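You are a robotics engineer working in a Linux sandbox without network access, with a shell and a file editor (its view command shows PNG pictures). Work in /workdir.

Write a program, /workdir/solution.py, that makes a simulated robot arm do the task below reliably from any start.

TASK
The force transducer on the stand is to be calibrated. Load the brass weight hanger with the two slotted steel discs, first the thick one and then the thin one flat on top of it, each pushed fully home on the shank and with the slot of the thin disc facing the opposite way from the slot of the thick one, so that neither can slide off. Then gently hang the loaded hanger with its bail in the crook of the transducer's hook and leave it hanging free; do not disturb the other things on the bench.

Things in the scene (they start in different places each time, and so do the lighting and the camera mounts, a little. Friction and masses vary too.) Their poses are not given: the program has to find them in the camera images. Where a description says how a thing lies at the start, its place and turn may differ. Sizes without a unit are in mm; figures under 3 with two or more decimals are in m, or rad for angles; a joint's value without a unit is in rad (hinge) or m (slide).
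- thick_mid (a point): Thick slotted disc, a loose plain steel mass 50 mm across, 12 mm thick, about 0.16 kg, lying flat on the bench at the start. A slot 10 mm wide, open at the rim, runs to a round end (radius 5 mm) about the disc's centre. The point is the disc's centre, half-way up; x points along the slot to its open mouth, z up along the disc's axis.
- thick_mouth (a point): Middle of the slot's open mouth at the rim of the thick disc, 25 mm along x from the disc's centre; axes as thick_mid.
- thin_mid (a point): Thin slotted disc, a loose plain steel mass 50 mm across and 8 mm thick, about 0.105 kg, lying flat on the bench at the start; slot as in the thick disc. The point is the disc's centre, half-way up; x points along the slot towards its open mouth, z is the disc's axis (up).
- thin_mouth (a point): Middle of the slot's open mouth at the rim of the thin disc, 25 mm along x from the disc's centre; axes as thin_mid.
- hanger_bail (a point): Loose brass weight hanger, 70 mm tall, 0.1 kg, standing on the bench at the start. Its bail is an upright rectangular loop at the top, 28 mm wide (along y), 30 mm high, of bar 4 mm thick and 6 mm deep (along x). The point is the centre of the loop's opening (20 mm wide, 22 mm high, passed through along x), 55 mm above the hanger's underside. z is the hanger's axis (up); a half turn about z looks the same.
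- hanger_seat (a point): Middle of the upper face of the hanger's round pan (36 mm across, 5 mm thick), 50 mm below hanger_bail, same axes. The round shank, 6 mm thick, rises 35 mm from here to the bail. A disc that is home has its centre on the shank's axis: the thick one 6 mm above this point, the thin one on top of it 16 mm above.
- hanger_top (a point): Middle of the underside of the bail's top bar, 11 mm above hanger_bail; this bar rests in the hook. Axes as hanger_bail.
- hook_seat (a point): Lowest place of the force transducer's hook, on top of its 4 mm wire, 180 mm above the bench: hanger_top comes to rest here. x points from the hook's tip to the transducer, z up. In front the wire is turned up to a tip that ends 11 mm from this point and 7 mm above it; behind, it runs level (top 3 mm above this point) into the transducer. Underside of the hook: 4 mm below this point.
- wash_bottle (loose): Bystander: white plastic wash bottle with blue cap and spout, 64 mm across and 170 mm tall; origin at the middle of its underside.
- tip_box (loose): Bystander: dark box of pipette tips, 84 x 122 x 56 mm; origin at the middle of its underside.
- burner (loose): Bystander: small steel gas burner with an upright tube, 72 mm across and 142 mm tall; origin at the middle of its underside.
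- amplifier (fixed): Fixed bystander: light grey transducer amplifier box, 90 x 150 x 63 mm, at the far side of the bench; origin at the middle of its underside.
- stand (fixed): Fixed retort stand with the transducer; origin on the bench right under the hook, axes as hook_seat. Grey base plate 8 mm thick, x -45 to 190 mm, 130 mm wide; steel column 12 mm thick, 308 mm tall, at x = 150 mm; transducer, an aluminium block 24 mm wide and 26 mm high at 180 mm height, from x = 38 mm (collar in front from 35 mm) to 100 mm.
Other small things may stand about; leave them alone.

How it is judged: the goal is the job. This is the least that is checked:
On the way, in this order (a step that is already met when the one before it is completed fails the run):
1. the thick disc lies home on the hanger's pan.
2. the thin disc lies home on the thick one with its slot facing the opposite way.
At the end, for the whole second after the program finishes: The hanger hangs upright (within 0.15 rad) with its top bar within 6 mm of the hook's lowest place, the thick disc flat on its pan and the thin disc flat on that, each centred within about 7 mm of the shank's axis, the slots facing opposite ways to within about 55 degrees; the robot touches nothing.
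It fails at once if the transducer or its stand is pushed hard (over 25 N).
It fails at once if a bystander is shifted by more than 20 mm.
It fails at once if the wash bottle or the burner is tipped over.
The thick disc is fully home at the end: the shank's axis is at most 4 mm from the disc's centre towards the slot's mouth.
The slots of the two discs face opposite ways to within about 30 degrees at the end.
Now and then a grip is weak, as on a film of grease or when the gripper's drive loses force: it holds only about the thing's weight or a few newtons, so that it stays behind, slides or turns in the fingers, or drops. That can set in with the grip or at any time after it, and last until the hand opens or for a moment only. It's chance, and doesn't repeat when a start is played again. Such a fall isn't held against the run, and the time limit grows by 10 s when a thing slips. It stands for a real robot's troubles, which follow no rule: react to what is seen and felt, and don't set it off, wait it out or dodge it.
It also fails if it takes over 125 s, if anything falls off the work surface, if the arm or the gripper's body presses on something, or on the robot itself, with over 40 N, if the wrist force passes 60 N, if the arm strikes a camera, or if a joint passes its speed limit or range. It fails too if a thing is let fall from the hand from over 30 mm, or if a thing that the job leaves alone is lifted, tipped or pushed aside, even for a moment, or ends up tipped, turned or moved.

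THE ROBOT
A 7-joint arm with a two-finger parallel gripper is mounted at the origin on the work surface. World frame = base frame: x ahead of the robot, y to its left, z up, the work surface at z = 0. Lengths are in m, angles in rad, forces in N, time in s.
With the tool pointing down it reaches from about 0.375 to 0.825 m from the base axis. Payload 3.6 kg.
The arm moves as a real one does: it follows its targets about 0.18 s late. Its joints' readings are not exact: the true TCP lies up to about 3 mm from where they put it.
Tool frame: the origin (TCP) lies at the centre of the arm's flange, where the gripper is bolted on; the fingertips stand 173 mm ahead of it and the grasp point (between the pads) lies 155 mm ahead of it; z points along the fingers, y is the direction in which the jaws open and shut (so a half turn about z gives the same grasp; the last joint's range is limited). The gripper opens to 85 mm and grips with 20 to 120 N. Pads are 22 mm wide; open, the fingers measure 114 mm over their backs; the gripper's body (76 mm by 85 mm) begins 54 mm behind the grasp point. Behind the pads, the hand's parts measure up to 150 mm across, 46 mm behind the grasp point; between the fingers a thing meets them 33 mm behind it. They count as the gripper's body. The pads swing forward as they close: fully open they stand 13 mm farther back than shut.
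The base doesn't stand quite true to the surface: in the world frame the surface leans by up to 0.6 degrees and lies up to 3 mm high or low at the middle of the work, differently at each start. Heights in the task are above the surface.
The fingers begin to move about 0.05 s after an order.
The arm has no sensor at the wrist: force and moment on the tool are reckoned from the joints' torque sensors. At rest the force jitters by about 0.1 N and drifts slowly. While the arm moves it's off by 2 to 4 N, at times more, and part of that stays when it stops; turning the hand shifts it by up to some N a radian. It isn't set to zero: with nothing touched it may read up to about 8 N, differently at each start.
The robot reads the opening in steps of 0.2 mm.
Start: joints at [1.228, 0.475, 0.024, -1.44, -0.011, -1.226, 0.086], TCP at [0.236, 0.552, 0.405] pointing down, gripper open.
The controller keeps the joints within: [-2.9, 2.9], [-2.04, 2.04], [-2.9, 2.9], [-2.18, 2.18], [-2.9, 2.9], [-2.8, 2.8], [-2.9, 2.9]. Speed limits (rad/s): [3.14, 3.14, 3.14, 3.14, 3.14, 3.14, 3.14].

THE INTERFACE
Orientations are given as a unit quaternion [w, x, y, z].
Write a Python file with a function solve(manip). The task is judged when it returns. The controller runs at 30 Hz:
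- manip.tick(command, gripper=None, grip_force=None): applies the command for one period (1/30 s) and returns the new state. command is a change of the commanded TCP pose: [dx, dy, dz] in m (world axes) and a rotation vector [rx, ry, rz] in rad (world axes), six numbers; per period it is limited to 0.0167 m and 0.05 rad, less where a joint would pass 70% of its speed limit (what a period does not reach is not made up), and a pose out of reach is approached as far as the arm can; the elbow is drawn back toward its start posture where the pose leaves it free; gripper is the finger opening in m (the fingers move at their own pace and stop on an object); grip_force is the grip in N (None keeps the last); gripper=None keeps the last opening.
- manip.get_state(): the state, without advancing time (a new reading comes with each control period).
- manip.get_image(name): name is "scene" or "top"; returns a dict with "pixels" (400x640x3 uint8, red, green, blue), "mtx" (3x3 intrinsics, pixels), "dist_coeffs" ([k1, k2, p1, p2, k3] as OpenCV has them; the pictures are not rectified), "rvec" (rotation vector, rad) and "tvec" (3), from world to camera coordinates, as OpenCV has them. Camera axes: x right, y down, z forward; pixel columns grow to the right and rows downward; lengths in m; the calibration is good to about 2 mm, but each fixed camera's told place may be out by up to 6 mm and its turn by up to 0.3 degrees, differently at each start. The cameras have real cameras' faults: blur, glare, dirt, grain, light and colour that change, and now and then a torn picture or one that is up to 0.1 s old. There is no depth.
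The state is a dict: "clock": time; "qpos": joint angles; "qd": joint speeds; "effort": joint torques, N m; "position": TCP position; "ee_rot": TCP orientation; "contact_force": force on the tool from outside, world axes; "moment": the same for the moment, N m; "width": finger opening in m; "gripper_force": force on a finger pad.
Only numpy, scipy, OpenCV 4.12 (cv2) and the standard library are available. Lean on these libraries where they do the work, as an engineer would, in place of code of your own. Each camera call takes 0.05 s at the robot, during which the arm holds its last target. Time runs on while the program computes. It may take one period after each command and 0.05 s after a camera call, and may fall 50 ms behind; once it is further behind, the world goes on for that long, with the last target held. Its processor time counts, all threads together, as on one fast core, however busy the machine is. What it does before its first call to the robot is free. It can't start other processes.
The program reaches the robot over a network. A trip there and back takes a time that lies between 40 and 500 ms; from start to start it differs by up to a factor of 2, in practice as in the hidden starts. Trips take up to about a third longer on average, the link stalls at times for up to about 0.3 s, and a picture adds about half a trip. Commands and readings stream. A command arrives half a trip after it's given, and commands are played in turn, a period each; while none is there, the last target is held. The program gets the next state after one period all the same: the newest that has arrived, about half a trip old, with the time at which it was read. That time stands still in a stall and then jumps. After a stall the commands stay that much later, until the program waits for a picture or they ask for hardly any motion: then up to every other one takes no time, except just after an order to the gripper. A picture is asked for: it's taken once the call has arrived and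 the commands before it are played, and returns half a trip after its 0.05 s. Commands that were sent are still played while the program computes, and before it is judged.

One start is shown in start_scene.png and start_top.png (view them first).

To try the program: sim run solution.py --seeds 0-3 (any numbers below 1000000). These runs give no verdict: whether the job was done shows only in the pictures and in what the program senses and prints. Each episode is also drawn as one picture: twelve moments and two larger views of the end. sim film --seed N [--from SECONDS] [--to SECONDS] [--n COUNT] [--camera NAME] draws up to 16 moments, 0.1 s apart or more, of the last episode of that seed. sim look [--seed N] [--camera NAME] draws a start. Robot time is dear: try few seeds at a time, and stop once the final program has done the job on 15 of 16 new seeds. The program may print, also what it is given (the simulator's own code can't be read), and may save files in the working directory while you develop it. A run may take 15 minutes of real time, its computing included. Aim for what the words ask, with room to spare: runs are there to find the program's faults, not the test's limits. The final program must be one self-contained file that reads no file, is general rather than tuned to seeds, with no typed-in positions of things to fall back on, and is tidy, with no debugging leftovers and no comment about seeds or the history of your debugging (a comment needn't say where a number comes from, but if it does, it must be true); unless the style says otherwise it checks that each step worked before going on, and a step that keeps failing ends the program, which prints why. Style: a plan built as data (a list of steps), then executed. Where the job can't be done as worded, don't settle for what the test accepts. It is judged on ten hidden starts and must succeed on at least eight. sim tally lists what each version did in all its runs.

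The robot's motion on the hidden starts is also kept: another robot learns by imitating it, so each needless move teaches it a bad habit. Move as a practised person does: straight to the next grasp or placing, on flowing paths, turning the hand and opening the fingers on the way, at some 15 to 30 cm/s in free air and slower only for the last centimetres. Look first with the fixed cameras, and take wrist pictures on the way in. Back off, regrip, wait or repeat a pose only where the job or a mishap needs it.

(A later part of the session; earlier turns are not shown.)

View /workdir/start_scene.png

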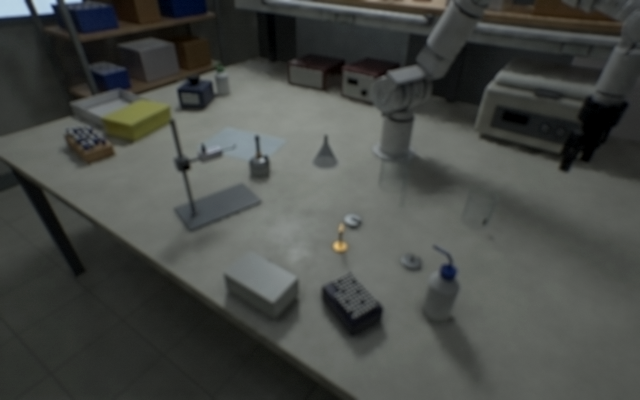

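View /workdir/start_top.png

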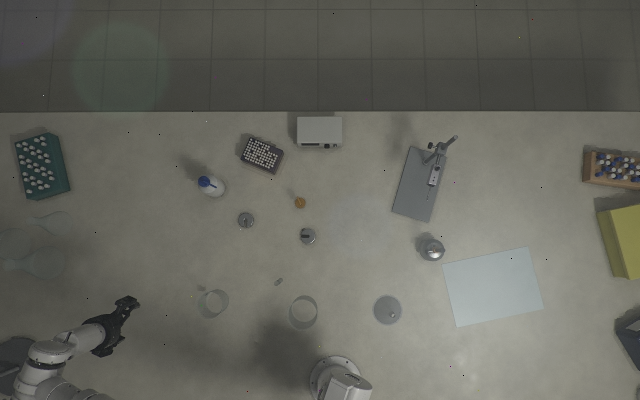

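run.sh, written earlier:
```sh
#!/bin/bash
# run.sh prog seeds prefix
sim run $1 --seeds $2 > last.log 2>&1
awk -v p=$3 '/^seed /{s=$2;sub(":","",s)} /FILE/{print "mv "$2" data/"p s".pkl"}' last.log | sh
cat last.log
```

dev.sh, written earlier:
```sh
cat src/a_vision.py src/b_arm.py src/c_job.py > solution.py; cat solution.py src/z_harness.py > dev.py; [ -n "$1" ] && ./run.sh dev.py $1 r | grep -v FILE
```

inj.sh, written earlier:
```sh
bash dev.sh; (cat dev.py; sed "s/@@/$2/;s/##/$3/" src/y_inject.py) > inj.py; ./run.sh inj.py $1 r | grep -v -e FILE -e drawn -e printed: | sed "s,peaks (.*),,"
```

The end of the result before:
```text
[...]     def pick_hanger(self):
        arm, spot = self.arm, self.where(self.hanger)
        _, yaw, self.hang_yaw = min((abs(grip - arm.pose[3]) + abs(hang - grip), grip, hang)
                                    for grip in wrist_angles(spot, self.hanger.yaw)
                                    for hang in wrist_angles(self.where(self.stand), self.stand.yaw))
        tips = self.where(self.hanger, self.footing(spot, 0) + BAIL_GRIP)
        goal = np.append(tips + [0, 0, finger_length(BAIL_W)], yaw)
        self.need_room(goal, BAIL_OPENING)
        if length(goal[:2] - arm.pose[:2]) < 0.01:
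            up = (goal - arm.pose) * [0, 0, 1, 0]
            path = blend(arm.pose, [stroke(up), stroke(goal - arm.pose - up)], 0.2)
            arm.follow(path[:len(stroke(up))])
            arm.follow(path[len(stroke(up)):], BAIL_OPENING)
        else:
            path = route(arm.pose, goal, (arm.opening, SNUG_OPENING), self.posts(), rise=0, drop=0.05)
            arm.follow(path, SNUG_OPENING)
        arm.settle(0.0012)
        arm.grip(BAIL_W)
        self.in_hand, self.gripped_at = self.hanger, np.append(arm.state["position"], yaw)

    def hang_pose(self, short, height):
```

```bash
cd /workdir && bash inj.sh 403 "[('offer_hanger','hanger',3,'weak'),('offer_hanger','hanger',45,'weak')]" "[]"; sim tally | tail -2; python3 show.py 403
```

View /workdir/pics/a.png

```text
seed 403: ran (71.32 s, 0.81 s of it while the program computed)
  : {'wrist_N': 21.7, 'joint_speed': 0.44}
    Hanging the hanger, attempt 1: the grip went weak.
    Hanging the hanger, attempt 2: the grip went weak.
    The loaded hanger hangs on the hook.
    END 65.5417
    t -0.2 | take  | shank 0.43 1.0 | t -0.7 | t 1.4 | take  | shank 0.75 -1.0 | t 1.6 | load -2 0.96 | hook 0.7 w27.1 | load 1 0.98 | bail 0.94 | FINAL [-1.1 -3.1] -2
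1 run
version 26, inj.py: 1 runs, on seeds 403; peak wrist force 22 N, highest fall 2 mm, largest shift of a thing to be left alone 0 mm
The program as it stands hasn't run.
```

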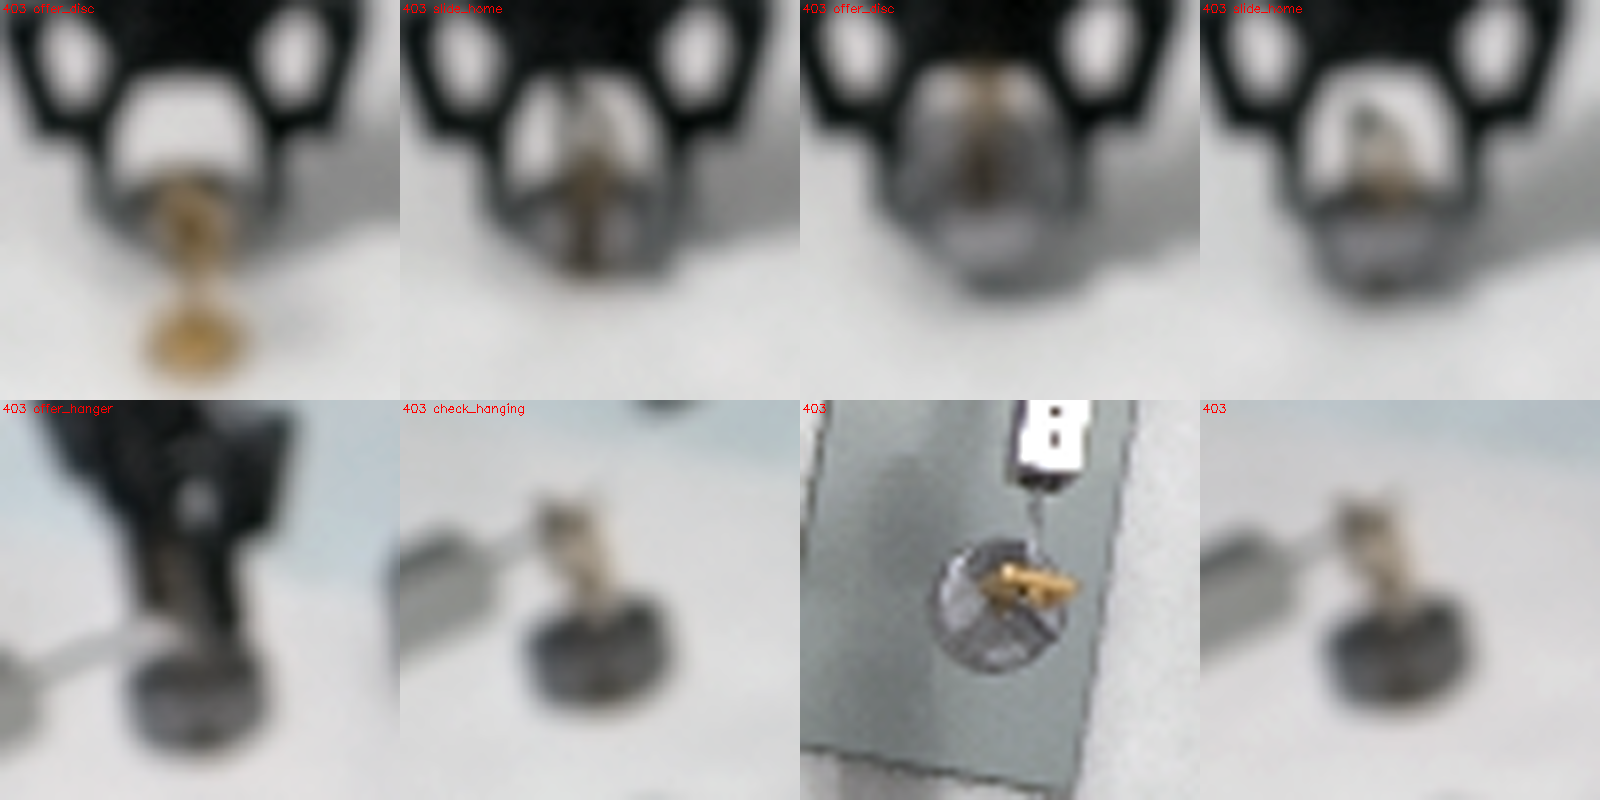

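```bash
cd /workdir && python3 -m pyflakes solution.py; md5sum solution.py; (sim run solution.py --seeds 500-503; sim run solution.py --seeds 504-507) | tee f2.log | grep -v -e printed -e drawn | sed "s,peaks (.*),,"; sim tally | tail -1
```

```text
e27ff86c75f5b82df4625c4ae3bccd2f  solution.py
seed 500: ran (75.86 s, 0.96 s of it while the program computed)
  : {'wrist_N': 33.39, 'joint_speed': 0.42}
    Loading the thick disc, attempt 1: the slot missed the shank.
    The loaded hanger hangs on the hook.
seed 501: ran (61.63 s, 0.78 s of it while the program computed)
  : {'wrist_N': 20.97, 'joint_speed': 0.49}
    Hanging the hanger, attempt 1: the hanger has slid down in the fingers.
    The loaded hanger hangs on the hook.
seed 502: ran (51.31 s, 0.75 s of it while the program computed)
  : {'wrist_N': 17.62, 'joint_speed': 0.34}
    The loaded hanger hangs on the hook.
seed 503: ran (53.26 s, 0.78 s of it while the program computed)
  : {'wrist_N': 18.99, 'joint_speed': 0.48}
    The loaded hanger hangs on the hook.
4 run
seed 504: ran (16.78 s, 0.69 s of it while the program computed)
  : {'wrist_N': 24.73, 'joint_speed': 0.27}
    numpy/_core/fromnumeric.py:3860: RuntimeWarning: Mean of empty slice.
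      return _methods._mean(a, axis=axis, dtype=dtype,
    numpy/_core/_methods.py:144: RuntimeWarning: invalid value encountered in scalar divide
      ret = ret.dtype.type(ret / rcount)
    /workdir/solution.py:349: RuntimeWarning: Mean of empty slice.
      return max(typical + dark[(r > 0.028) & (r < 0.04)].clip(-0.1, 0.5).mean(), 0.01)
    Loading the thick disc, attempt 1: the fingers closed to 35.1 mm, not 50 mm.
    Stopped: the disc is not to be seen.
seed 505: ran (49.5 s, 0.76 s of it while the program computed)
  : {'wrist_N': 16.47, 'joint_speed': 0.47}
    The loaded hanger hangs on the hook.
seed 506: ran (46.6 s, 0.78 s of it while the program computed)
  : {'wrist_N': 17.21, 'joint_speed': 0.39}
    The loaded hanger hangs on the hook.
seed 507: ran (51.03 s, 0.72 s of it while the program computed)
  : {'wrist_N': 29.33, 'joint_speed': 0.29}
    Hanging the hanger, attempt 1: the grip went weak.
    The loaded hanger hangs on the hook.
4 run
version 27, solution.py as it stands: 8 runs, on seeds 500-507; peak wrist force 33 N, highest fall 3 mm, largest shift of a thing to be left alone 5 mm
```

```bash
cd /workdir && cat grab.py; ./run.sh grab.py 504 s | head -3; grep drawn f2.log; cat > t19.py <<'E'
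from solution import *
import pickle,sys
np.set_printoptions(precision=3,suppress=True,linewidth=200)
exec('class Fake'+open('t7.py').read().split('class Fake')[1].split('U=[]')[0])
j=Job(Fake(pickle.load(open(f'data/s504.pkl','rb'))));j.look();top=j.survey.photos['top']
print(j.where(j.thick),j.where(j.thin),j.where(j.hanger),find_rings(*top.plan_view(SEARCH_AREA,PLATE_H),8))
im=cv2.resize(top.rgb[...,::-1].astype(np.uint8),None,fx=3,fy=3,interpolation=2);P=lambda x:np.round((top.project(x)+.5)*3-.5).astype(np.int32)
for x,y,r,h in j.bystanders:cv2.polylines(im,[P(at([x,y]+r*RING,h if .0065<r<.03 else 0))],True,(0,255,0),1)
for t,c in((j.thick,(0,0,255)),(j.thin,(255,0,0)),(j.hanger,(0,255,255))):cv2.circle(im,P(j.where(t)),40,c,2)
cv2.imwrite('pics/b.png',im[250:1050,350:1600])
E
python3 t19.py 2>&1 | tail -3; cp $(grep 'seed 504 drawn' f2.log | awk '{print $NF}') pics/a.png
```

View /workdir/pics/b.png

View /workdir/pics/a.png

```text
import numpy as np, pickle
def solve(manip):
    out={'state':manip.get_state(),'scene':[],'top':[]}
    for c in('top','scene','top','scene','top'):
        out[c].append(manip.get_image(c))
    n='data/g_%.6f.pkl'%abs(out['top'][0]['tvec'][0])
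    pickle.dump(out,open(n,'wb')); print('FILE',n)
seed 504: ran (3.93 s)
  peaks (forces smoothed over 0.04 s; joint_speed as a share of its limit): {'wrist_N': 0.05, 'joint_speed': 0.0}
  printed:
seed 500 drawn, picture: /workdir/pics/film_104_500.png
seed 501 drawn, picture: /workdir/pics/film_104_501.png
seed 502 drawn, picture: /workdir/pics/film_104_502.png
seed 503 drawn, picture: /workdir/pics/film_104_503.png
seed 504 drawn, picture: /workdir/pics/film_108_504.png
seed 505 drawn, picture: /workdir/pics/film_108_505.png
seed 506 drawn, picture: /workdir/pics/film_108_506.png
seed 507 drawn, picture: /workdir/pics/film_108_507.png
/workdir/solution.py:349: RuntimeWarning: Mean of empty slice.
  return max(typical + dark[(r > 0.028) & (r < 0.04)].clip(-0.1, 0.5).mean(), 0.01)
[ 0.72   0.497 -0.   ] [ 0.515  0.238 -0.   ] [ 0.518 -0.038 -0.   ] [(array([0.724, 0.504]), np.float32(0.6264329)), (array([0.522, 0.244]), np.float32(0.6189032)), (array([0.624, 0.216]), np.float32(0.5866291)), (array([ 0.52 , -0.034]), np.float32(0.5170053)), (array([0.92 , 0.616]), np.float32(0.37279725)), (array([ 0.422, -0.346]), np.float32(0.36966723)), (array([ 0.398, -0.34 ]), np.float32(0.36854652)), (array([ 0.92 , -0.334]), np.float32(0.36400002))]
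```

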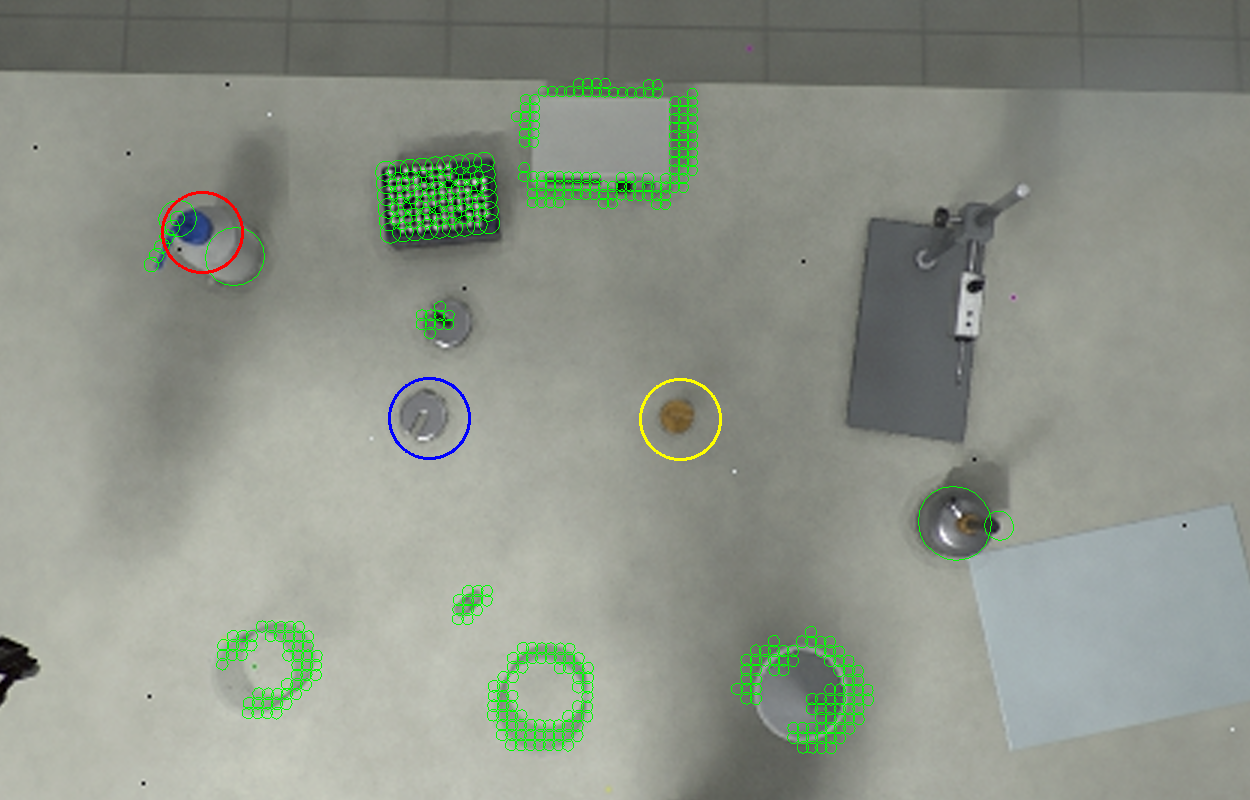

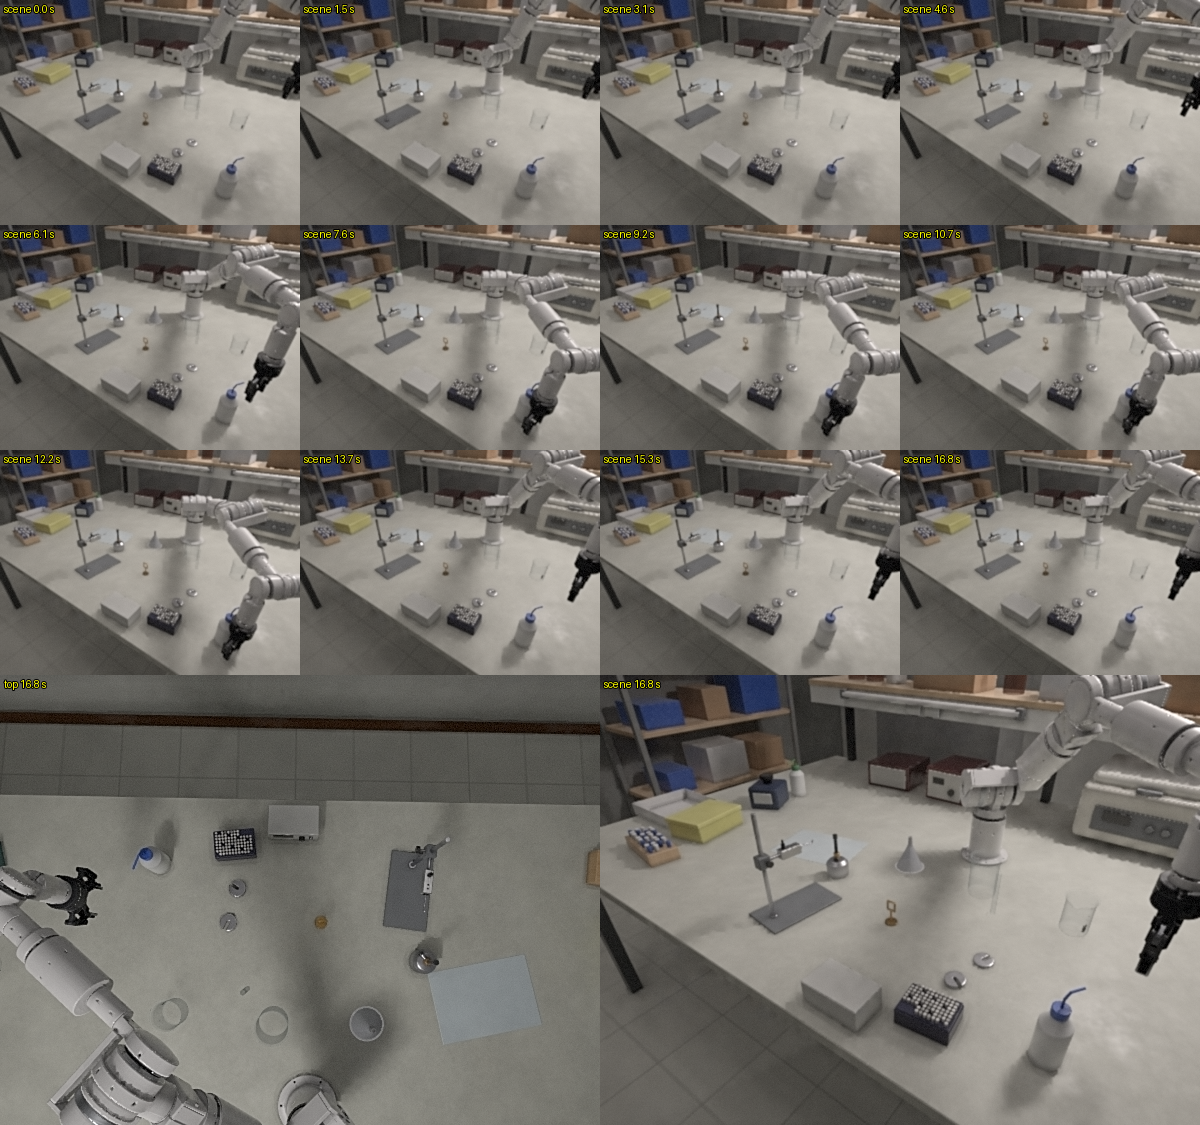

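```bash
cd /workdir && python3 - <<'E'
from ed import *
span('src/c_job.py','        posts, grey = np.array(self.bystanders)','        return [xy for xy, _ in sorted(rings','''        posts, top = np.array(self.bystanders), self.survey.photos["top"]
        outlines = np.linspace(posts[:, :2], top.on_plane(top.project(posts[:, [0, 1, 3]]), PLATE_H), 4)
        grey = np.log(plan[::2, ::2].mean(2) + 10)
        rings = [(xy, score - grey[np.abs(length(grid[::2, ::2] - xy) - 0.04) < 0.007].std())
                 for xy, score in find_rings(plan, grid, 12)
                 if score > least and length(xy) < FARTHEST and np.all(length(outlines - xy) > posts[:, 2] + 0.015)]
''')
sub('src/b_arm.py',('''from the base's axis
''','''from the base's axis
FARTHEST = 0.83  # the arm's reach
'''))
E
bash dev.sh; for s in $(seq 600 749); do f=$(sim look --seed $s --camera top | awk '{print $2}'); cp $f looks/$s.png; done; cat > t20.py <<'E'
import pickle,glob,numpy as np
src=open('solution.py').read().replace('        return [xy for xy, _ in sorted(rings','        RS[:]=sorted(rings,key=lambda r:-r[1])\n        return [xy for xy, _ in sorted(rings').replace('score.max() < 0.025','(PS.append((score.max(),score[length(grid-grid[peak(score)])>.05].max())) or 0)').replace('max(found)[0] < 0.3','SS.append(max(found)[0])')
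RS=[];PS=[];SS=[];exec(src);np.set_printoptions(precision=2,suppress=True,linewidth=220)
d=pickle.load(open('data/s3.pkl','rb'))['top'][0];R=[]
for s in [*range(200,248),*range(600,750)]:
    px=cv2.imread(f'looks/{s}.png');top=Photo([dict(d,pixels=px[...,::-1])]);plan,grid=top.plan_view(SEARCH_AREA,PLATE_H)
    j=Job.__new__(Job);j.survey=Survey(dict(top=top));bo=find_bottle(top,plan,grid);tb=find_tip_box(top,plan,grid);j.bystanders=bo+tb;pan=find_pan(top,plan,grid)
    j.disc_rings(plan,grid);r=[x for x in RS if length(x[0]-pan)>PAN_R]+[(ORIGIN,0)]*3;pose=find_stand(top,plan,grid)
    o=[p[:2] for p in j.bystanders]+[pan,r[0][0],r[1][0]]+[pose[:2]+x*unit(pose[2]) for x in np.arange(0,.26,.05)]
    bu=find_burner(top,plan,grid,np.array(o))
    R.append([s,*r[0][0],*r[1][0],r[1][1],r[2][1],r[1][1]-r[2][1],*pan,PS[-1][0],PS[-1][0]-PS[-1][1],*pose,SS[-1],*bo[0][:2],*np.mean(tb,0)[:2],*bu[0][:2]])
R=np.array(R)
for i,n in enumerate('d1x d1y d2x d2y s2 s3 marg panx pany pans panm stx sty styaw sts box boy tbx tby bux buy'.split(),1):
    o=np.argsort(R[:,i]);print(n,R[o[:4],i],R[o[:2],0],R[o[-4:],i],R[o[-2:],0])
E
python3 t20.py; python3 t19.py | cut -c1-80
```

```text
d1x [0.31 0.32 0.33 0.34] [703. 664.] [0.68 0.69 0.69 0.7 ] [671. 242.]
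d1y [0.08 0.09 0.1  0.1 ] [680. 711.] [0.39 0.4  0.41 0.41] [654. 727.]
d2x [0.29 0.3  0.31 0.31] [733. 706.] [0.68 0.69 0.69 0.7 ] [227. 732.]
d2y [-0.27  0.08  0.09  0.09] [695. 212.] [0.38 0.39 0.39 0.41] [716. 671.]
s2 [0.25 0.41 0.43 0.43] [695. 707.] [0.73 0.74 0.74 0.74] [743. 653.]
s3 [0. 0. 0. 0.] [223. 222.] [0.34 0.35 0.38 0.41] [666. 622.]
marg [0.13 0.17 0.18 0.2 ] [718. 622.] [0.61 0.65 0.67 0.74] [244. 653.]
panx [0.37 0.38 0.38 0.39] [240. 651.] [0.64 0.64 0.64 0.65] [236. 624.]
pany [-0.12 -0.1  -0.09 -0.09] [710. 639.] [0.18 0.2  0.21 0.22] [608. 240.]
pans [0.11 0.2  0.2  0.21] [239. 228.] [0.5  0.5  0.5  0.59] [222. 654.]
panm [0.09 0.16 0.18 0.19] [239. 245.] [0.46 0.47 0.47 0.49] [662. 654.]
stx [0.43 0.44 0.44 0.45] [201. 722.] [0.69 0.69 0.69 0.69] [662. 742.]
sty [-0.34 -0.33 -0.32 -0.31] [228. 658.] [-0.08 -0.08 -0.07 -0.06] [221. 626.]
styaw [-0.4  -0.37 -0.34 -0.34] [730. 234.] [0.34 0.34 0.4  0.42] [739. 717.]
sts [0.43 0.48 0.49 0.49] [616. 689.] [0.85 0.85 0.85 0.85] [667. 233.]
box [0.55 0.56 0.56 0.57] [203. 712.] [0.69 0.7  0.71 0.74] [732. 735.]
boy [0.02 0.38 0.38 0.39] [735. 219.] [0.5  0.51 0.51 0.51] [652. 646.]
tbx [0.66 0.67 0.67 0.67] [670. 717.] [0.79 0.8  0.8  0.8 ] [234. 603.]
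tby [0.21 0.22 0.22 0.22] [660. 689.] [0.32 0.32 0.32 0.33] [200. 718.]
bux [0.32 0.33 0.33 0.33] [643. 656.] [0.52 0.54 0.68 0.79] [695. 722.]
buy [-0.46 -0.39 -0.39 -0.39] [677. 606.] [-0.23 -0.22  0.04  0.44] [722. 695.]
[ 0.617  0.216 -0.   ] [ 0.515  0.238 -0.   ] [ 0.518 -0.038 -0.   ] [(array([0.
```

```bash
cd /workdir && sed -e 's/for s in range(200,248)/for s in (695,735,722,677,707,733)/' -e 's/j=Job.__new__(Job);/j=Job.__new__(Job);j.survey=Survey(dict(top=top));/' -e 's/(330,226)/(660,452)/' -e 's/U\[i:i+6\]) for i in range(0,48,6)/U[i:i+3]) for i in (0,3)/' t10.py > t21.py; python3 t21.py
```

View /workdir/pics/b.png

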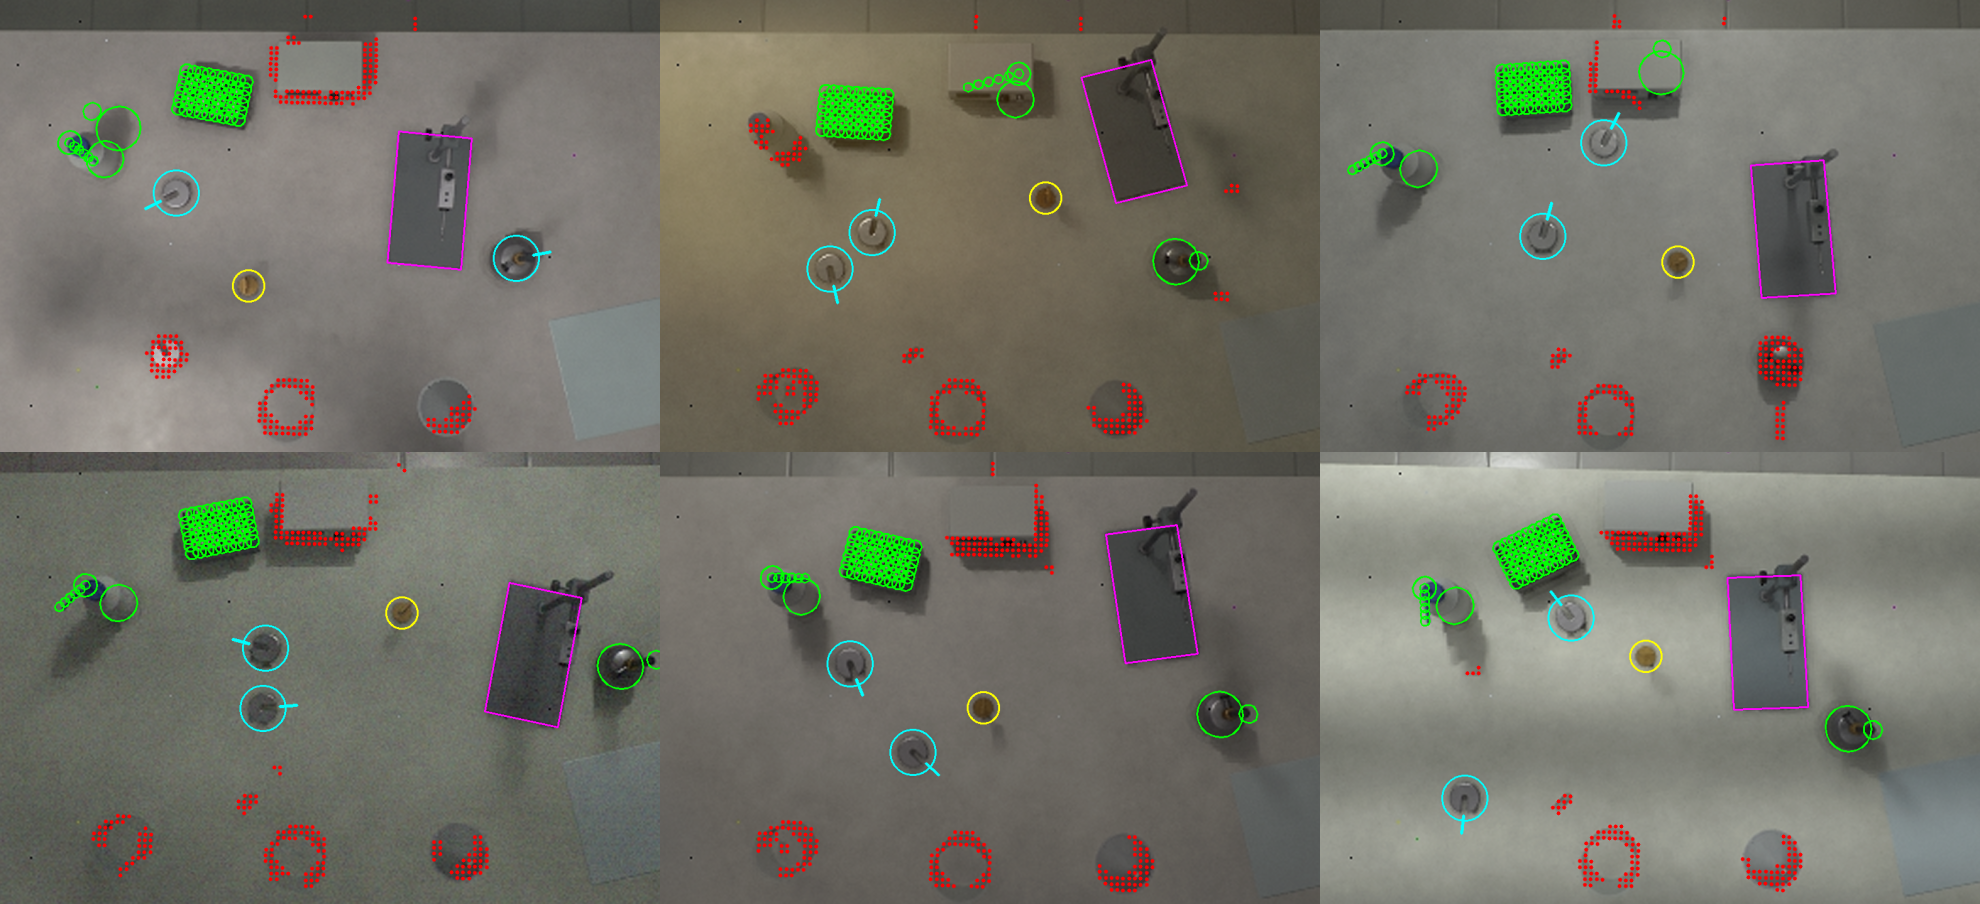

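```bash
cd /workdir && cp solution.py old.py && python3 - <<'E'
from ed import *
sub('src/a_vision.py',('SEARCH_AREA = (0.29,','SEARCH_AREA = (0.25,'),('''    peaks = map(tuple, np.argwhere(score == cv2.dilate(score, np.ones((21, 21)))))
''','''    whole = np.pad(np.ones_like(score[15:-15, 15:-15], bool), 15)
    peaks = map(tuple, np.argwhere(whole & (score == cv2.dilate(score, np.ones((21, 21))))))
'''),('''    blue = colour[..., 2] - colour[..., :2].max(2)
''','''    blue = (colour[..., 2] - colour[..., :2].max(2)) / (colour.mean(2) + 0.5)
'''))
E
bash dev.sh; python3 t20.py; sed -i 's/400,402\]/400,402,504]/' t16.py;  python3 t16.py | awk '{print $1,$2}' | tr '\n' ' '; python3 - <<'E'
import solution as S,old,pickle,numpy as np
for s in [*range(28),*range(100,106),402,504]:
    t=S.Photo(pickle.load(open(f'data/s{s}.pkl','rb'))['top'][:3]);a,b=(np.array(m.find_bottle(t,*t.plan_view(m.SEARCH_AREA,.008))) for m in(S,old));print((1e3*S.length(a-b)[[0,-1]]).round(),end='')
E
```

```text
d1x [0.29 0.3  0.31 0.32] [733. 230.] [0.68 0.69 0.69 0.7 ] [671. 242.]
d1y [0.08 0.09 0.1  0.1 ] [680. 711.] [0.39 0.4  0.41 0.41] [654. 727.]
d2x [0.28 0.3  0.3  0.31] [695. 706.] [0.68 0.69 0.69 0.7 ] [227. 732.]
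d2y [0.08 0.09 0.09 0.09] [212. 649.] [0.38 0.39 0.39 0.41] [716. 671.]
s2 [0.41 0.44 0.44 0.46] [707. 630.] [0.73 0.74 0.74 0.74] [743. 653.]
s3 [0. 0. 0. 0.] [223. 222.] [0.34 0.35 0.38 0.41] [666. 622.]
marg [0.17 0.18 0.2  0.21] [622. 707.] [0.61 0.65 0.67 0.74] [244. 653.]
panx [0.37 0.38 0.38 0.39] [240. 651.] [0.64 0.64 0.64 0.65] [236. 624.]
pany [-0.12 -0.1  -0.09 -0.09] [710. 639.] [0.18 0.2  0.21 0.22] [608. 240.]
pans [0.11 0.2  0.2  0.21] [239. 228.] [0.49 0.5  0.5  0.59] [222. 654.]
panm [0.09 0.16 0.18 0.18] [239. 245.] [0.46 0.47 0.47 0.49] [222. 654.]
stx [0.43 0.44 0.44 0.45] [201. 722.] [0.69 0.69 0.69 0.69] [662. 742.]
sty [-0.34 -0.33 -0.32 -0.31] [228. 658.] [-0.08 -0.08 -0.07 -0.06] [221. 626.]
styaw [-0.4  -0.37 -0.34 -0.34] [730. 234.] [0.34 0.34 0.4  0.42] [739. 717.]
sts [0.43 0.48 0.49 0.49] [616. 689.] [0.85 0.85 0.85 0.85] [667. 233.]
box [0.55 0.56 0.56 0.57] [203. 712.] [0.69 0.69 0.7  0.71] [233. 732.]
boy [0.26 0.38 0.38 0.39] [735. 219.] [0.5  0.51 0.51 0.51] [652. 646.]
tbx [0.66 0.67 0.67 0.67] [670. 717.] [0.79 0.8  0.8  0.8 ] [234. 603.]
tby [0.21 0.22 0.22 0.22] [660. 689.] [0.32 0.32 0.32 0.33] [200. 718.]
bux [0.28 0.32 0.33 0.33] [722. 643.] [0.48 0.49 0.52 0.54] [617. 677.]
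buy [-0.46 -0.39 -0.39 -0.39] [677. 606.] [-0.23 -0.23 -0.22 -0.17] [207. 722.]
0 True 1 True 2 True 3 True 4 True 5 True 6 True 7 True 8 True 9 True 10 True 11 True 12 True 13 True 14 True 15 True 16 True 17 True 18 True 19 True 20 True 21 True 22 True 23 True 24 True 25 True 26 True 27 True 100 True 101 True 102 True 103 True 104 True 105 True 207 True 213 True 218 True 233 True 236 True 400 True 402 True 504 True [1. 2.][0. 2.][1. 2.][0. 0.][0. 2.][1. 2.][0. 2.][1. 0.][1. 2.][1. 5.][1. 2.][0. 2.][0. 2.][0. 2.][0. 0.][0. 2.][0. 2.][1. 2.][0. 2.][0. 2.][0. 4.][1. 0.][1. 2.][0. 0.][1. 0.][0. 0.][0. 0.][0. 2.][1. 2.][0. 0.][1. 0.][1. 2.][0. 2.][1. 0.][1. 2.][0. 2.]
```

```bash
cd /workdir && python3 - <<'E'
from ed import *
sub('src/a_vision.py',('def find_bottle(top, plan, grid):','def find_bottle(top, plan, grid, tip_box):'),('''    cap = peak(blurred(cv2.erode(blue, round_kernel(4)), 3))
''','''    on_box = length(grid - np.mean(tip_box, 0)[:2]) < 0.09
    cap = peak(blurred(cv2.erode(blue, round_kernel(4)), 3) - on_box)
'''))
sub('src/c_job.py',('''        self.bystanders = find_bottle(top, plan, grid) + find_tip_box(top, plan, grid)
''','''        tip_box = find_tip_box(top, plan, grid)
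        self.bystanders = tip_box + find_bottle(top, plan, grid, tip_box)
'''))
sub('t20.py',('bo=find_bottle(top,plan,grid);tb=find_tip_box(top,plan,grid)','tb=find_tip_box(top,plan,grid);bo=find_bottle(top,plan,grid,tb)'))
E
bash dev.sh; python3 t20.py | grep -e ^bo -e marg; bash dev.sh 500,501,504; sim tally | tail -2; python3 show.py 500 501 504
```

View /workdir/pics/a.png

```text
marg [0.17 0.18 0.2  0.21] [622. 707.] [0.61 0.65 0.67 0.74] [244. 653.]
box [0.55 0.56 0.56 0.57] [203. 712.] [0.69 0.7  0.71 0.74] [732. 735.]
boy [0.02 0.38 0.38 0.39] [735. 219.] [0.5  0.51 0.51 0.51] [652. 646.]
seed 500: ran (72.98 s, 1.06 s of it while the program computed)
  : {'wrist_N': 24.92, 'joint_speed': 0.37}
    Loading the thick disc, attempt 1: the grip went weak.
    The loaded hanger hangs on the hook.
    END 68.15
    t -1.2 | take  | t 0.1 | take  | t 0.1 | take  | shank 0.84 -1.5 | t -0.5 | t 0.1 | take  | shank 0.47 2.0 | t 0.5 | load -4 0.94 | hook 2.0 w27.1 | load -3 0.97 | bail 0.92 | FINAL [-1.8 -1.3] 5
seed 501: ran (52.8 s, 0.9 s of it while the program computed)
  : {'wrist_N': 20.97, 'joint_speed': 0.49}
    The loaded hanger hangs on the hook.
    END 48.0417
    t -1.8 | take  | shank 0.35 -0.5 | t -0.1 | t -0.2 | take  | shank 0.74 0.5 | t 1.0 | load 3 0.90 | hook 0.7 w26.9 | load 0 0.96 | bail 0.90 | FINAL [-1.2  0.3] 6
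seed 504: ran (75.08 s, 1.06 s of it while the program computed)
  : {'wrist_N': 23.44, 'joint_speed': 0.43}
    Loading the thick disc, attempt 1: the grip went weak.
    Hanging the hanger, attempt 1: the grip went weak.
    The loaded hanger hangs on the hook.
    END 69.6667
    t 3.9 | take  | t 0.2 | take  | shank 0.54 1.0 | t -1.8 | t -0.3 | take  | shank 0.82 1.5 | t 1.3 | load 0 0.97 | hook 0.6 w27.1 | load 2 0.88 | bail 0.82 | FINAL [-1.9 -1.5] 2
3 run
version 28, dev.py: 3 runs, on seeds 500-501,504; peak wrist force 25 N, highest fall 0 mm, largest shift of a thing to be left alone 0 mm
The program as it stands hasn't run.
```

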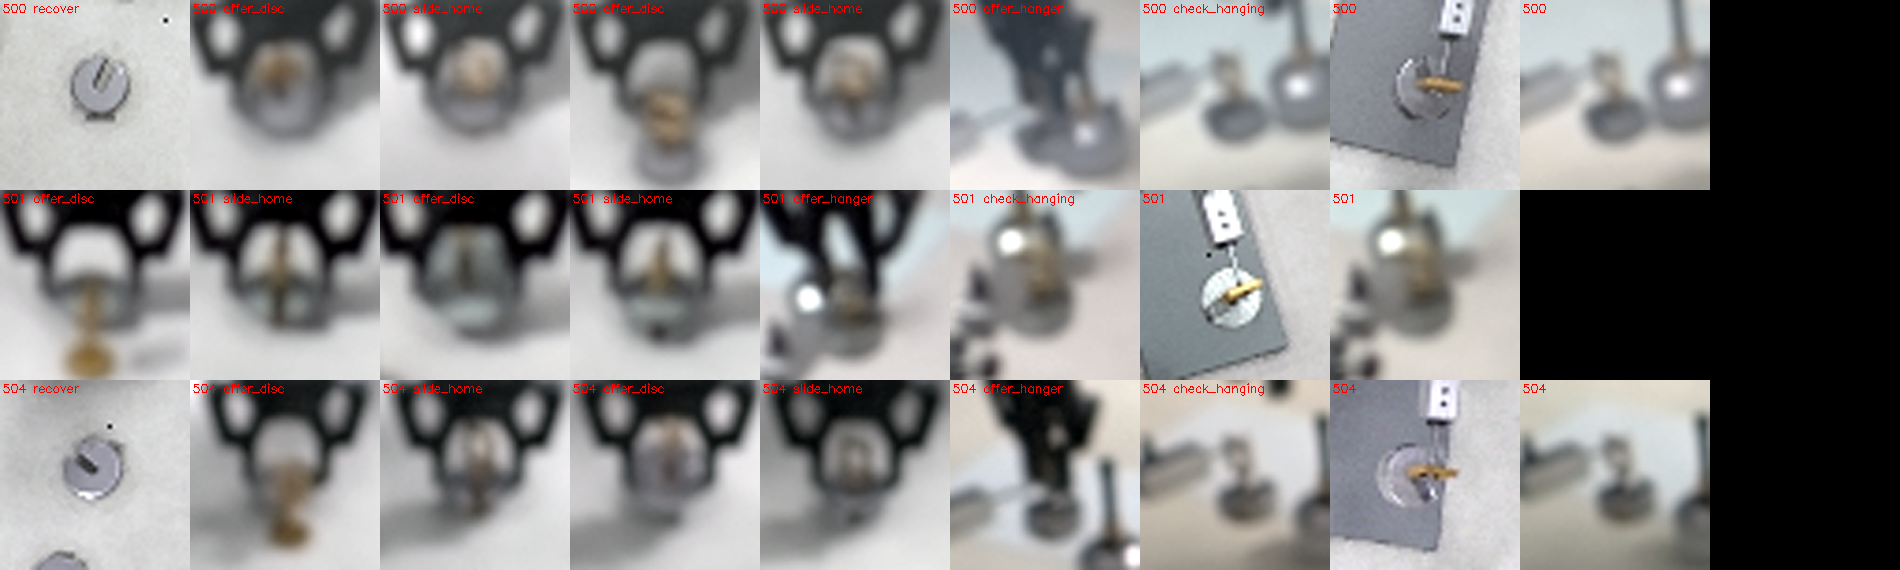

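```bash
cd /workdir && python3 -m pyflakes solution.py; awk 'length>120' solution.py; grep -n -i -E "seed|debug|open\(|pickle" solution.py; md5sum solution.py; (sim run solution.py --seeds 800-803; sim run solution.py --seeds 804-807) | tee f3.log | grep -v -e printed -e drawn | sed "s,peaks (.*),,"; sim tally | tail -1
```

```text
9d6b41f297ea3537930e726188d2057e  solution.py
seed 800: ran (59.62 s, 0.88 s of it while the program computed)
  : {'wrist_N': 19.32, 'joint_speed': 0.36}
    Hanging the hanger, attempt 1: the grip went weak.
    The loaded hanger hangs on the hook.
seed 801: ran (55.94 s, 0.8 s of it while the program computed)
  : {'wrist_N': 29.86, 'joint_speed': 0.49}
    Hanging the hanger, attempt 1: the grip went weak.
    The loaded hanger hangs on the hook.
seed 802: ran (49.93 s, 0.78 s of it while the program computed)
  : {'wrist_N': 20.87, 'joint_speed': 0.51}
    The loaded hanger hangs on the hook.
seed 803: ran (48.51 s, 0.84 s of it while the program computed)
  : {'wrist_N': 18.77, 'joint_speed': 0.36}
    The loaded hanger hangs on the hook.
4 run
seed 804: ran (55.35 s, 0.78 s of it while the program computed)
  : {'wrist_N': 26.71, 'joint_speed': 0.32}
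    The loaded hanger hangs on the hook.
seed 805: ran (49.16 s, 0.84 s of it while the program computed)
  : {'wrist_N': 25.26, 'joint_speed': 0.33}
    The loaded hanger hangs on the hook.
seed 806: ran (50.18 s, 0.81 s of it while the program computed)
  : {'wrist_N': 16.06, 'joint_speed': 0.47}
    The loaded hanger hangs on the hook.
seed 807: ran (52.78 s, 0.79 s of it while the program computed)
  : {'wrist_N': 21.77, 'joint_speed': 0.43}
    The loaded hanger hangs on the hook.
4 run
version 29, solution.py as it stands: 8 runs, on seeds 800-807; peak wrist force 30 N, highest fall 0 mm, largest shift of a thing to be left alone 0 mm
```

```bash
cd /workdir && (sim run solution.py --seeds 808-811; sim run solution.py --seeds 812-815) | tee -a f3.log | grep -v -e printed -e drawn | sed "s,peaks (.*),,"; sim tally | tail -1; python3 - <<'E'
import cv2,numpy as np
U=[]
for l in open('f3.log'):
    if 'drawn' in l:
        im=cv2.imread(l.split()[-1]);c=cv2.resize(im[790:990,690:930],None,fx=2,fy=2,interpolation=2);c=(c*1.3).clip(0,255).astype(np.uint8);cv2.putText(c,l.split()[1],(4,24),0,.8,(0,0,255),2);U.append(c)
U+=[U[0]*0]*(-len(U)%4);cv2.imwrite('pics/a.png',np.vstack([np.hstack(U[i:i+4]) for i in range(0,len(U),4)]))
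E
```

View /workdir/pics/a.png

```text
seed 808: ran (55.6 s, 0.87 s of it while the program computed)
  : {'wrist_N': 21.09, 'joint_speed': 0.28}
    The loaded hanger hangs on the hook.
seed 809: ran (72.53 s, 1.07 s of it while the program computed)
  : {'wrist_N': 27.08, 'joint_speed': 0.35}
    Loading the thick disc, attempt 1: the grip went weak.
    Loading the thin disc, attempt 1: the grip went weak.
    The loaded hanger hangs on the hook.
seed 810: ran (49.42 s, 0.81 s of it while the program computed)
  : {'wrist_N': 28.26, 'joint_speed': 0.37}
    The loaded hanger hangs on the hook.
seed 811: ran (44.65 s, 0.78 s of it while the program computed)
  : {'wrist_N': 25.27, 'joint_speed': 0.33}
    The loaded hanger hangs on the hook.
4 run
seed 812: ran (47.22 s, 0.72 s of it while the program computed)
  : {'wrist_N': 17.64, 'joint_speed': 0.25}
    The loaded hanger hangs on the hook.
seed 813: ran (52.64 s, 0.72 s of it while the program computed)
  : {'wrist_N': 22.69, 'joint_speed': 0.37}
    The loaded hanger hangs on the hook.
seed 814: ran (53.81 s, 0.84 s of it while the program computed)
  : {'wrist_N': 27.18, 'joint_speed': 0.42}
    The loaded hanger hangs on the hook.
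seed 815: ran (52.62 s, 0.75 s of it while the program computed)
  : {'wrist_N': 18.85, 'joint_speed': 0.48}
    The loaded hanger hangs on the hook.
4 run
version 29, solution.py as it stands: 16 runs, on seeds 800-815; peak wrist force 30 N, highest fall 9 mm, largest shift of a thing to be left alone 0 mm
```

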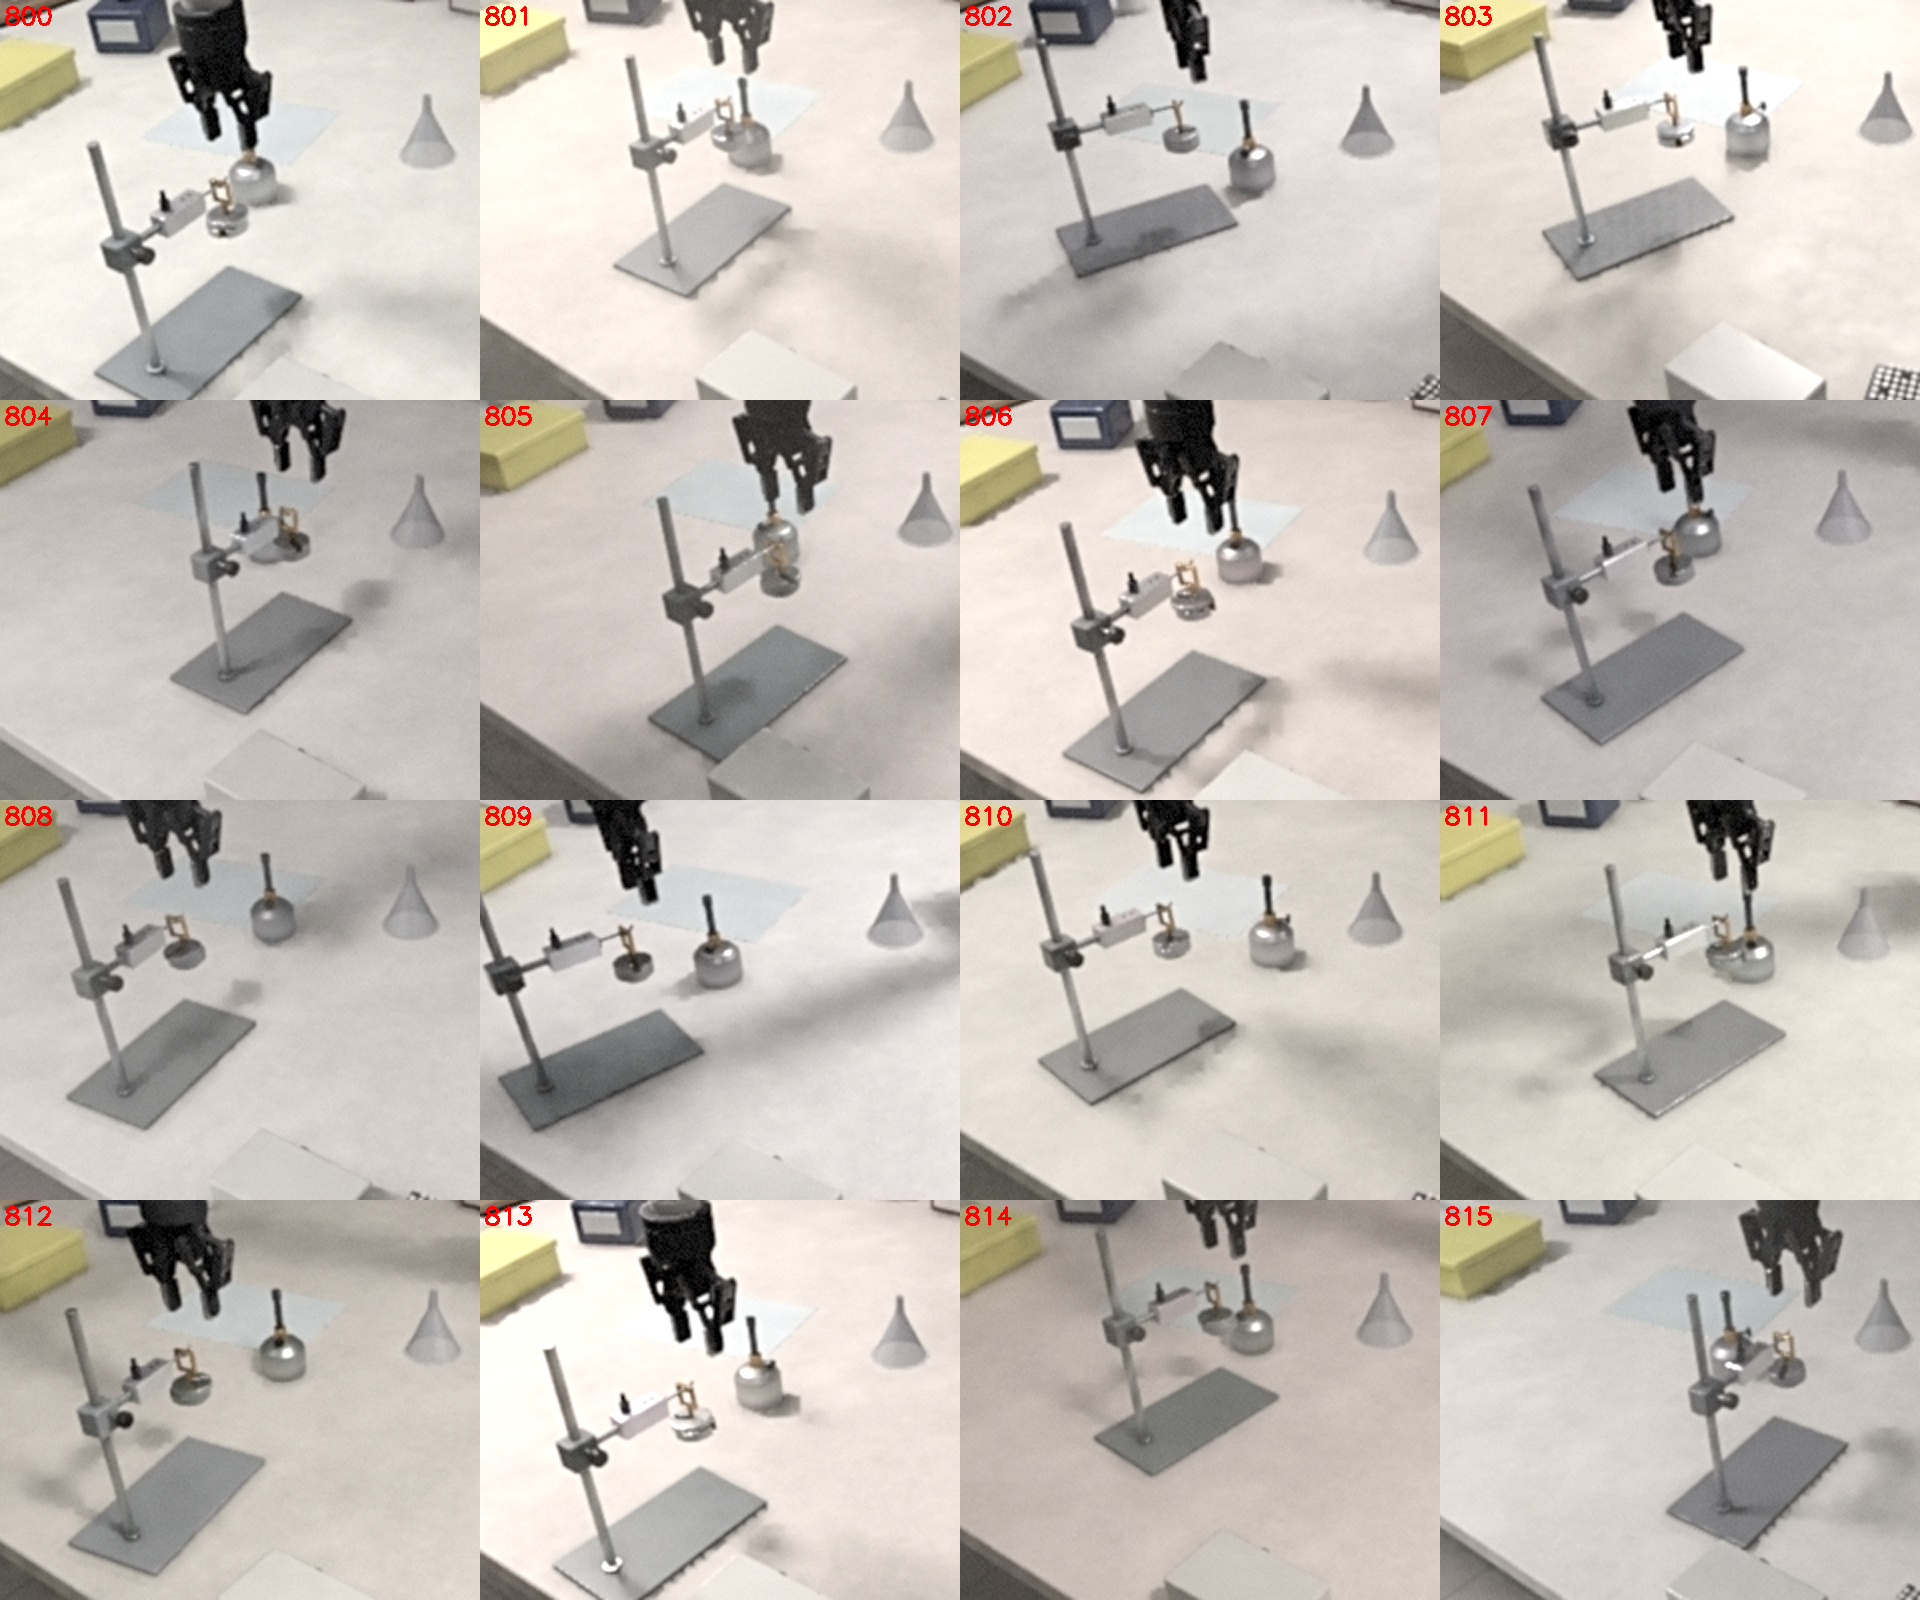

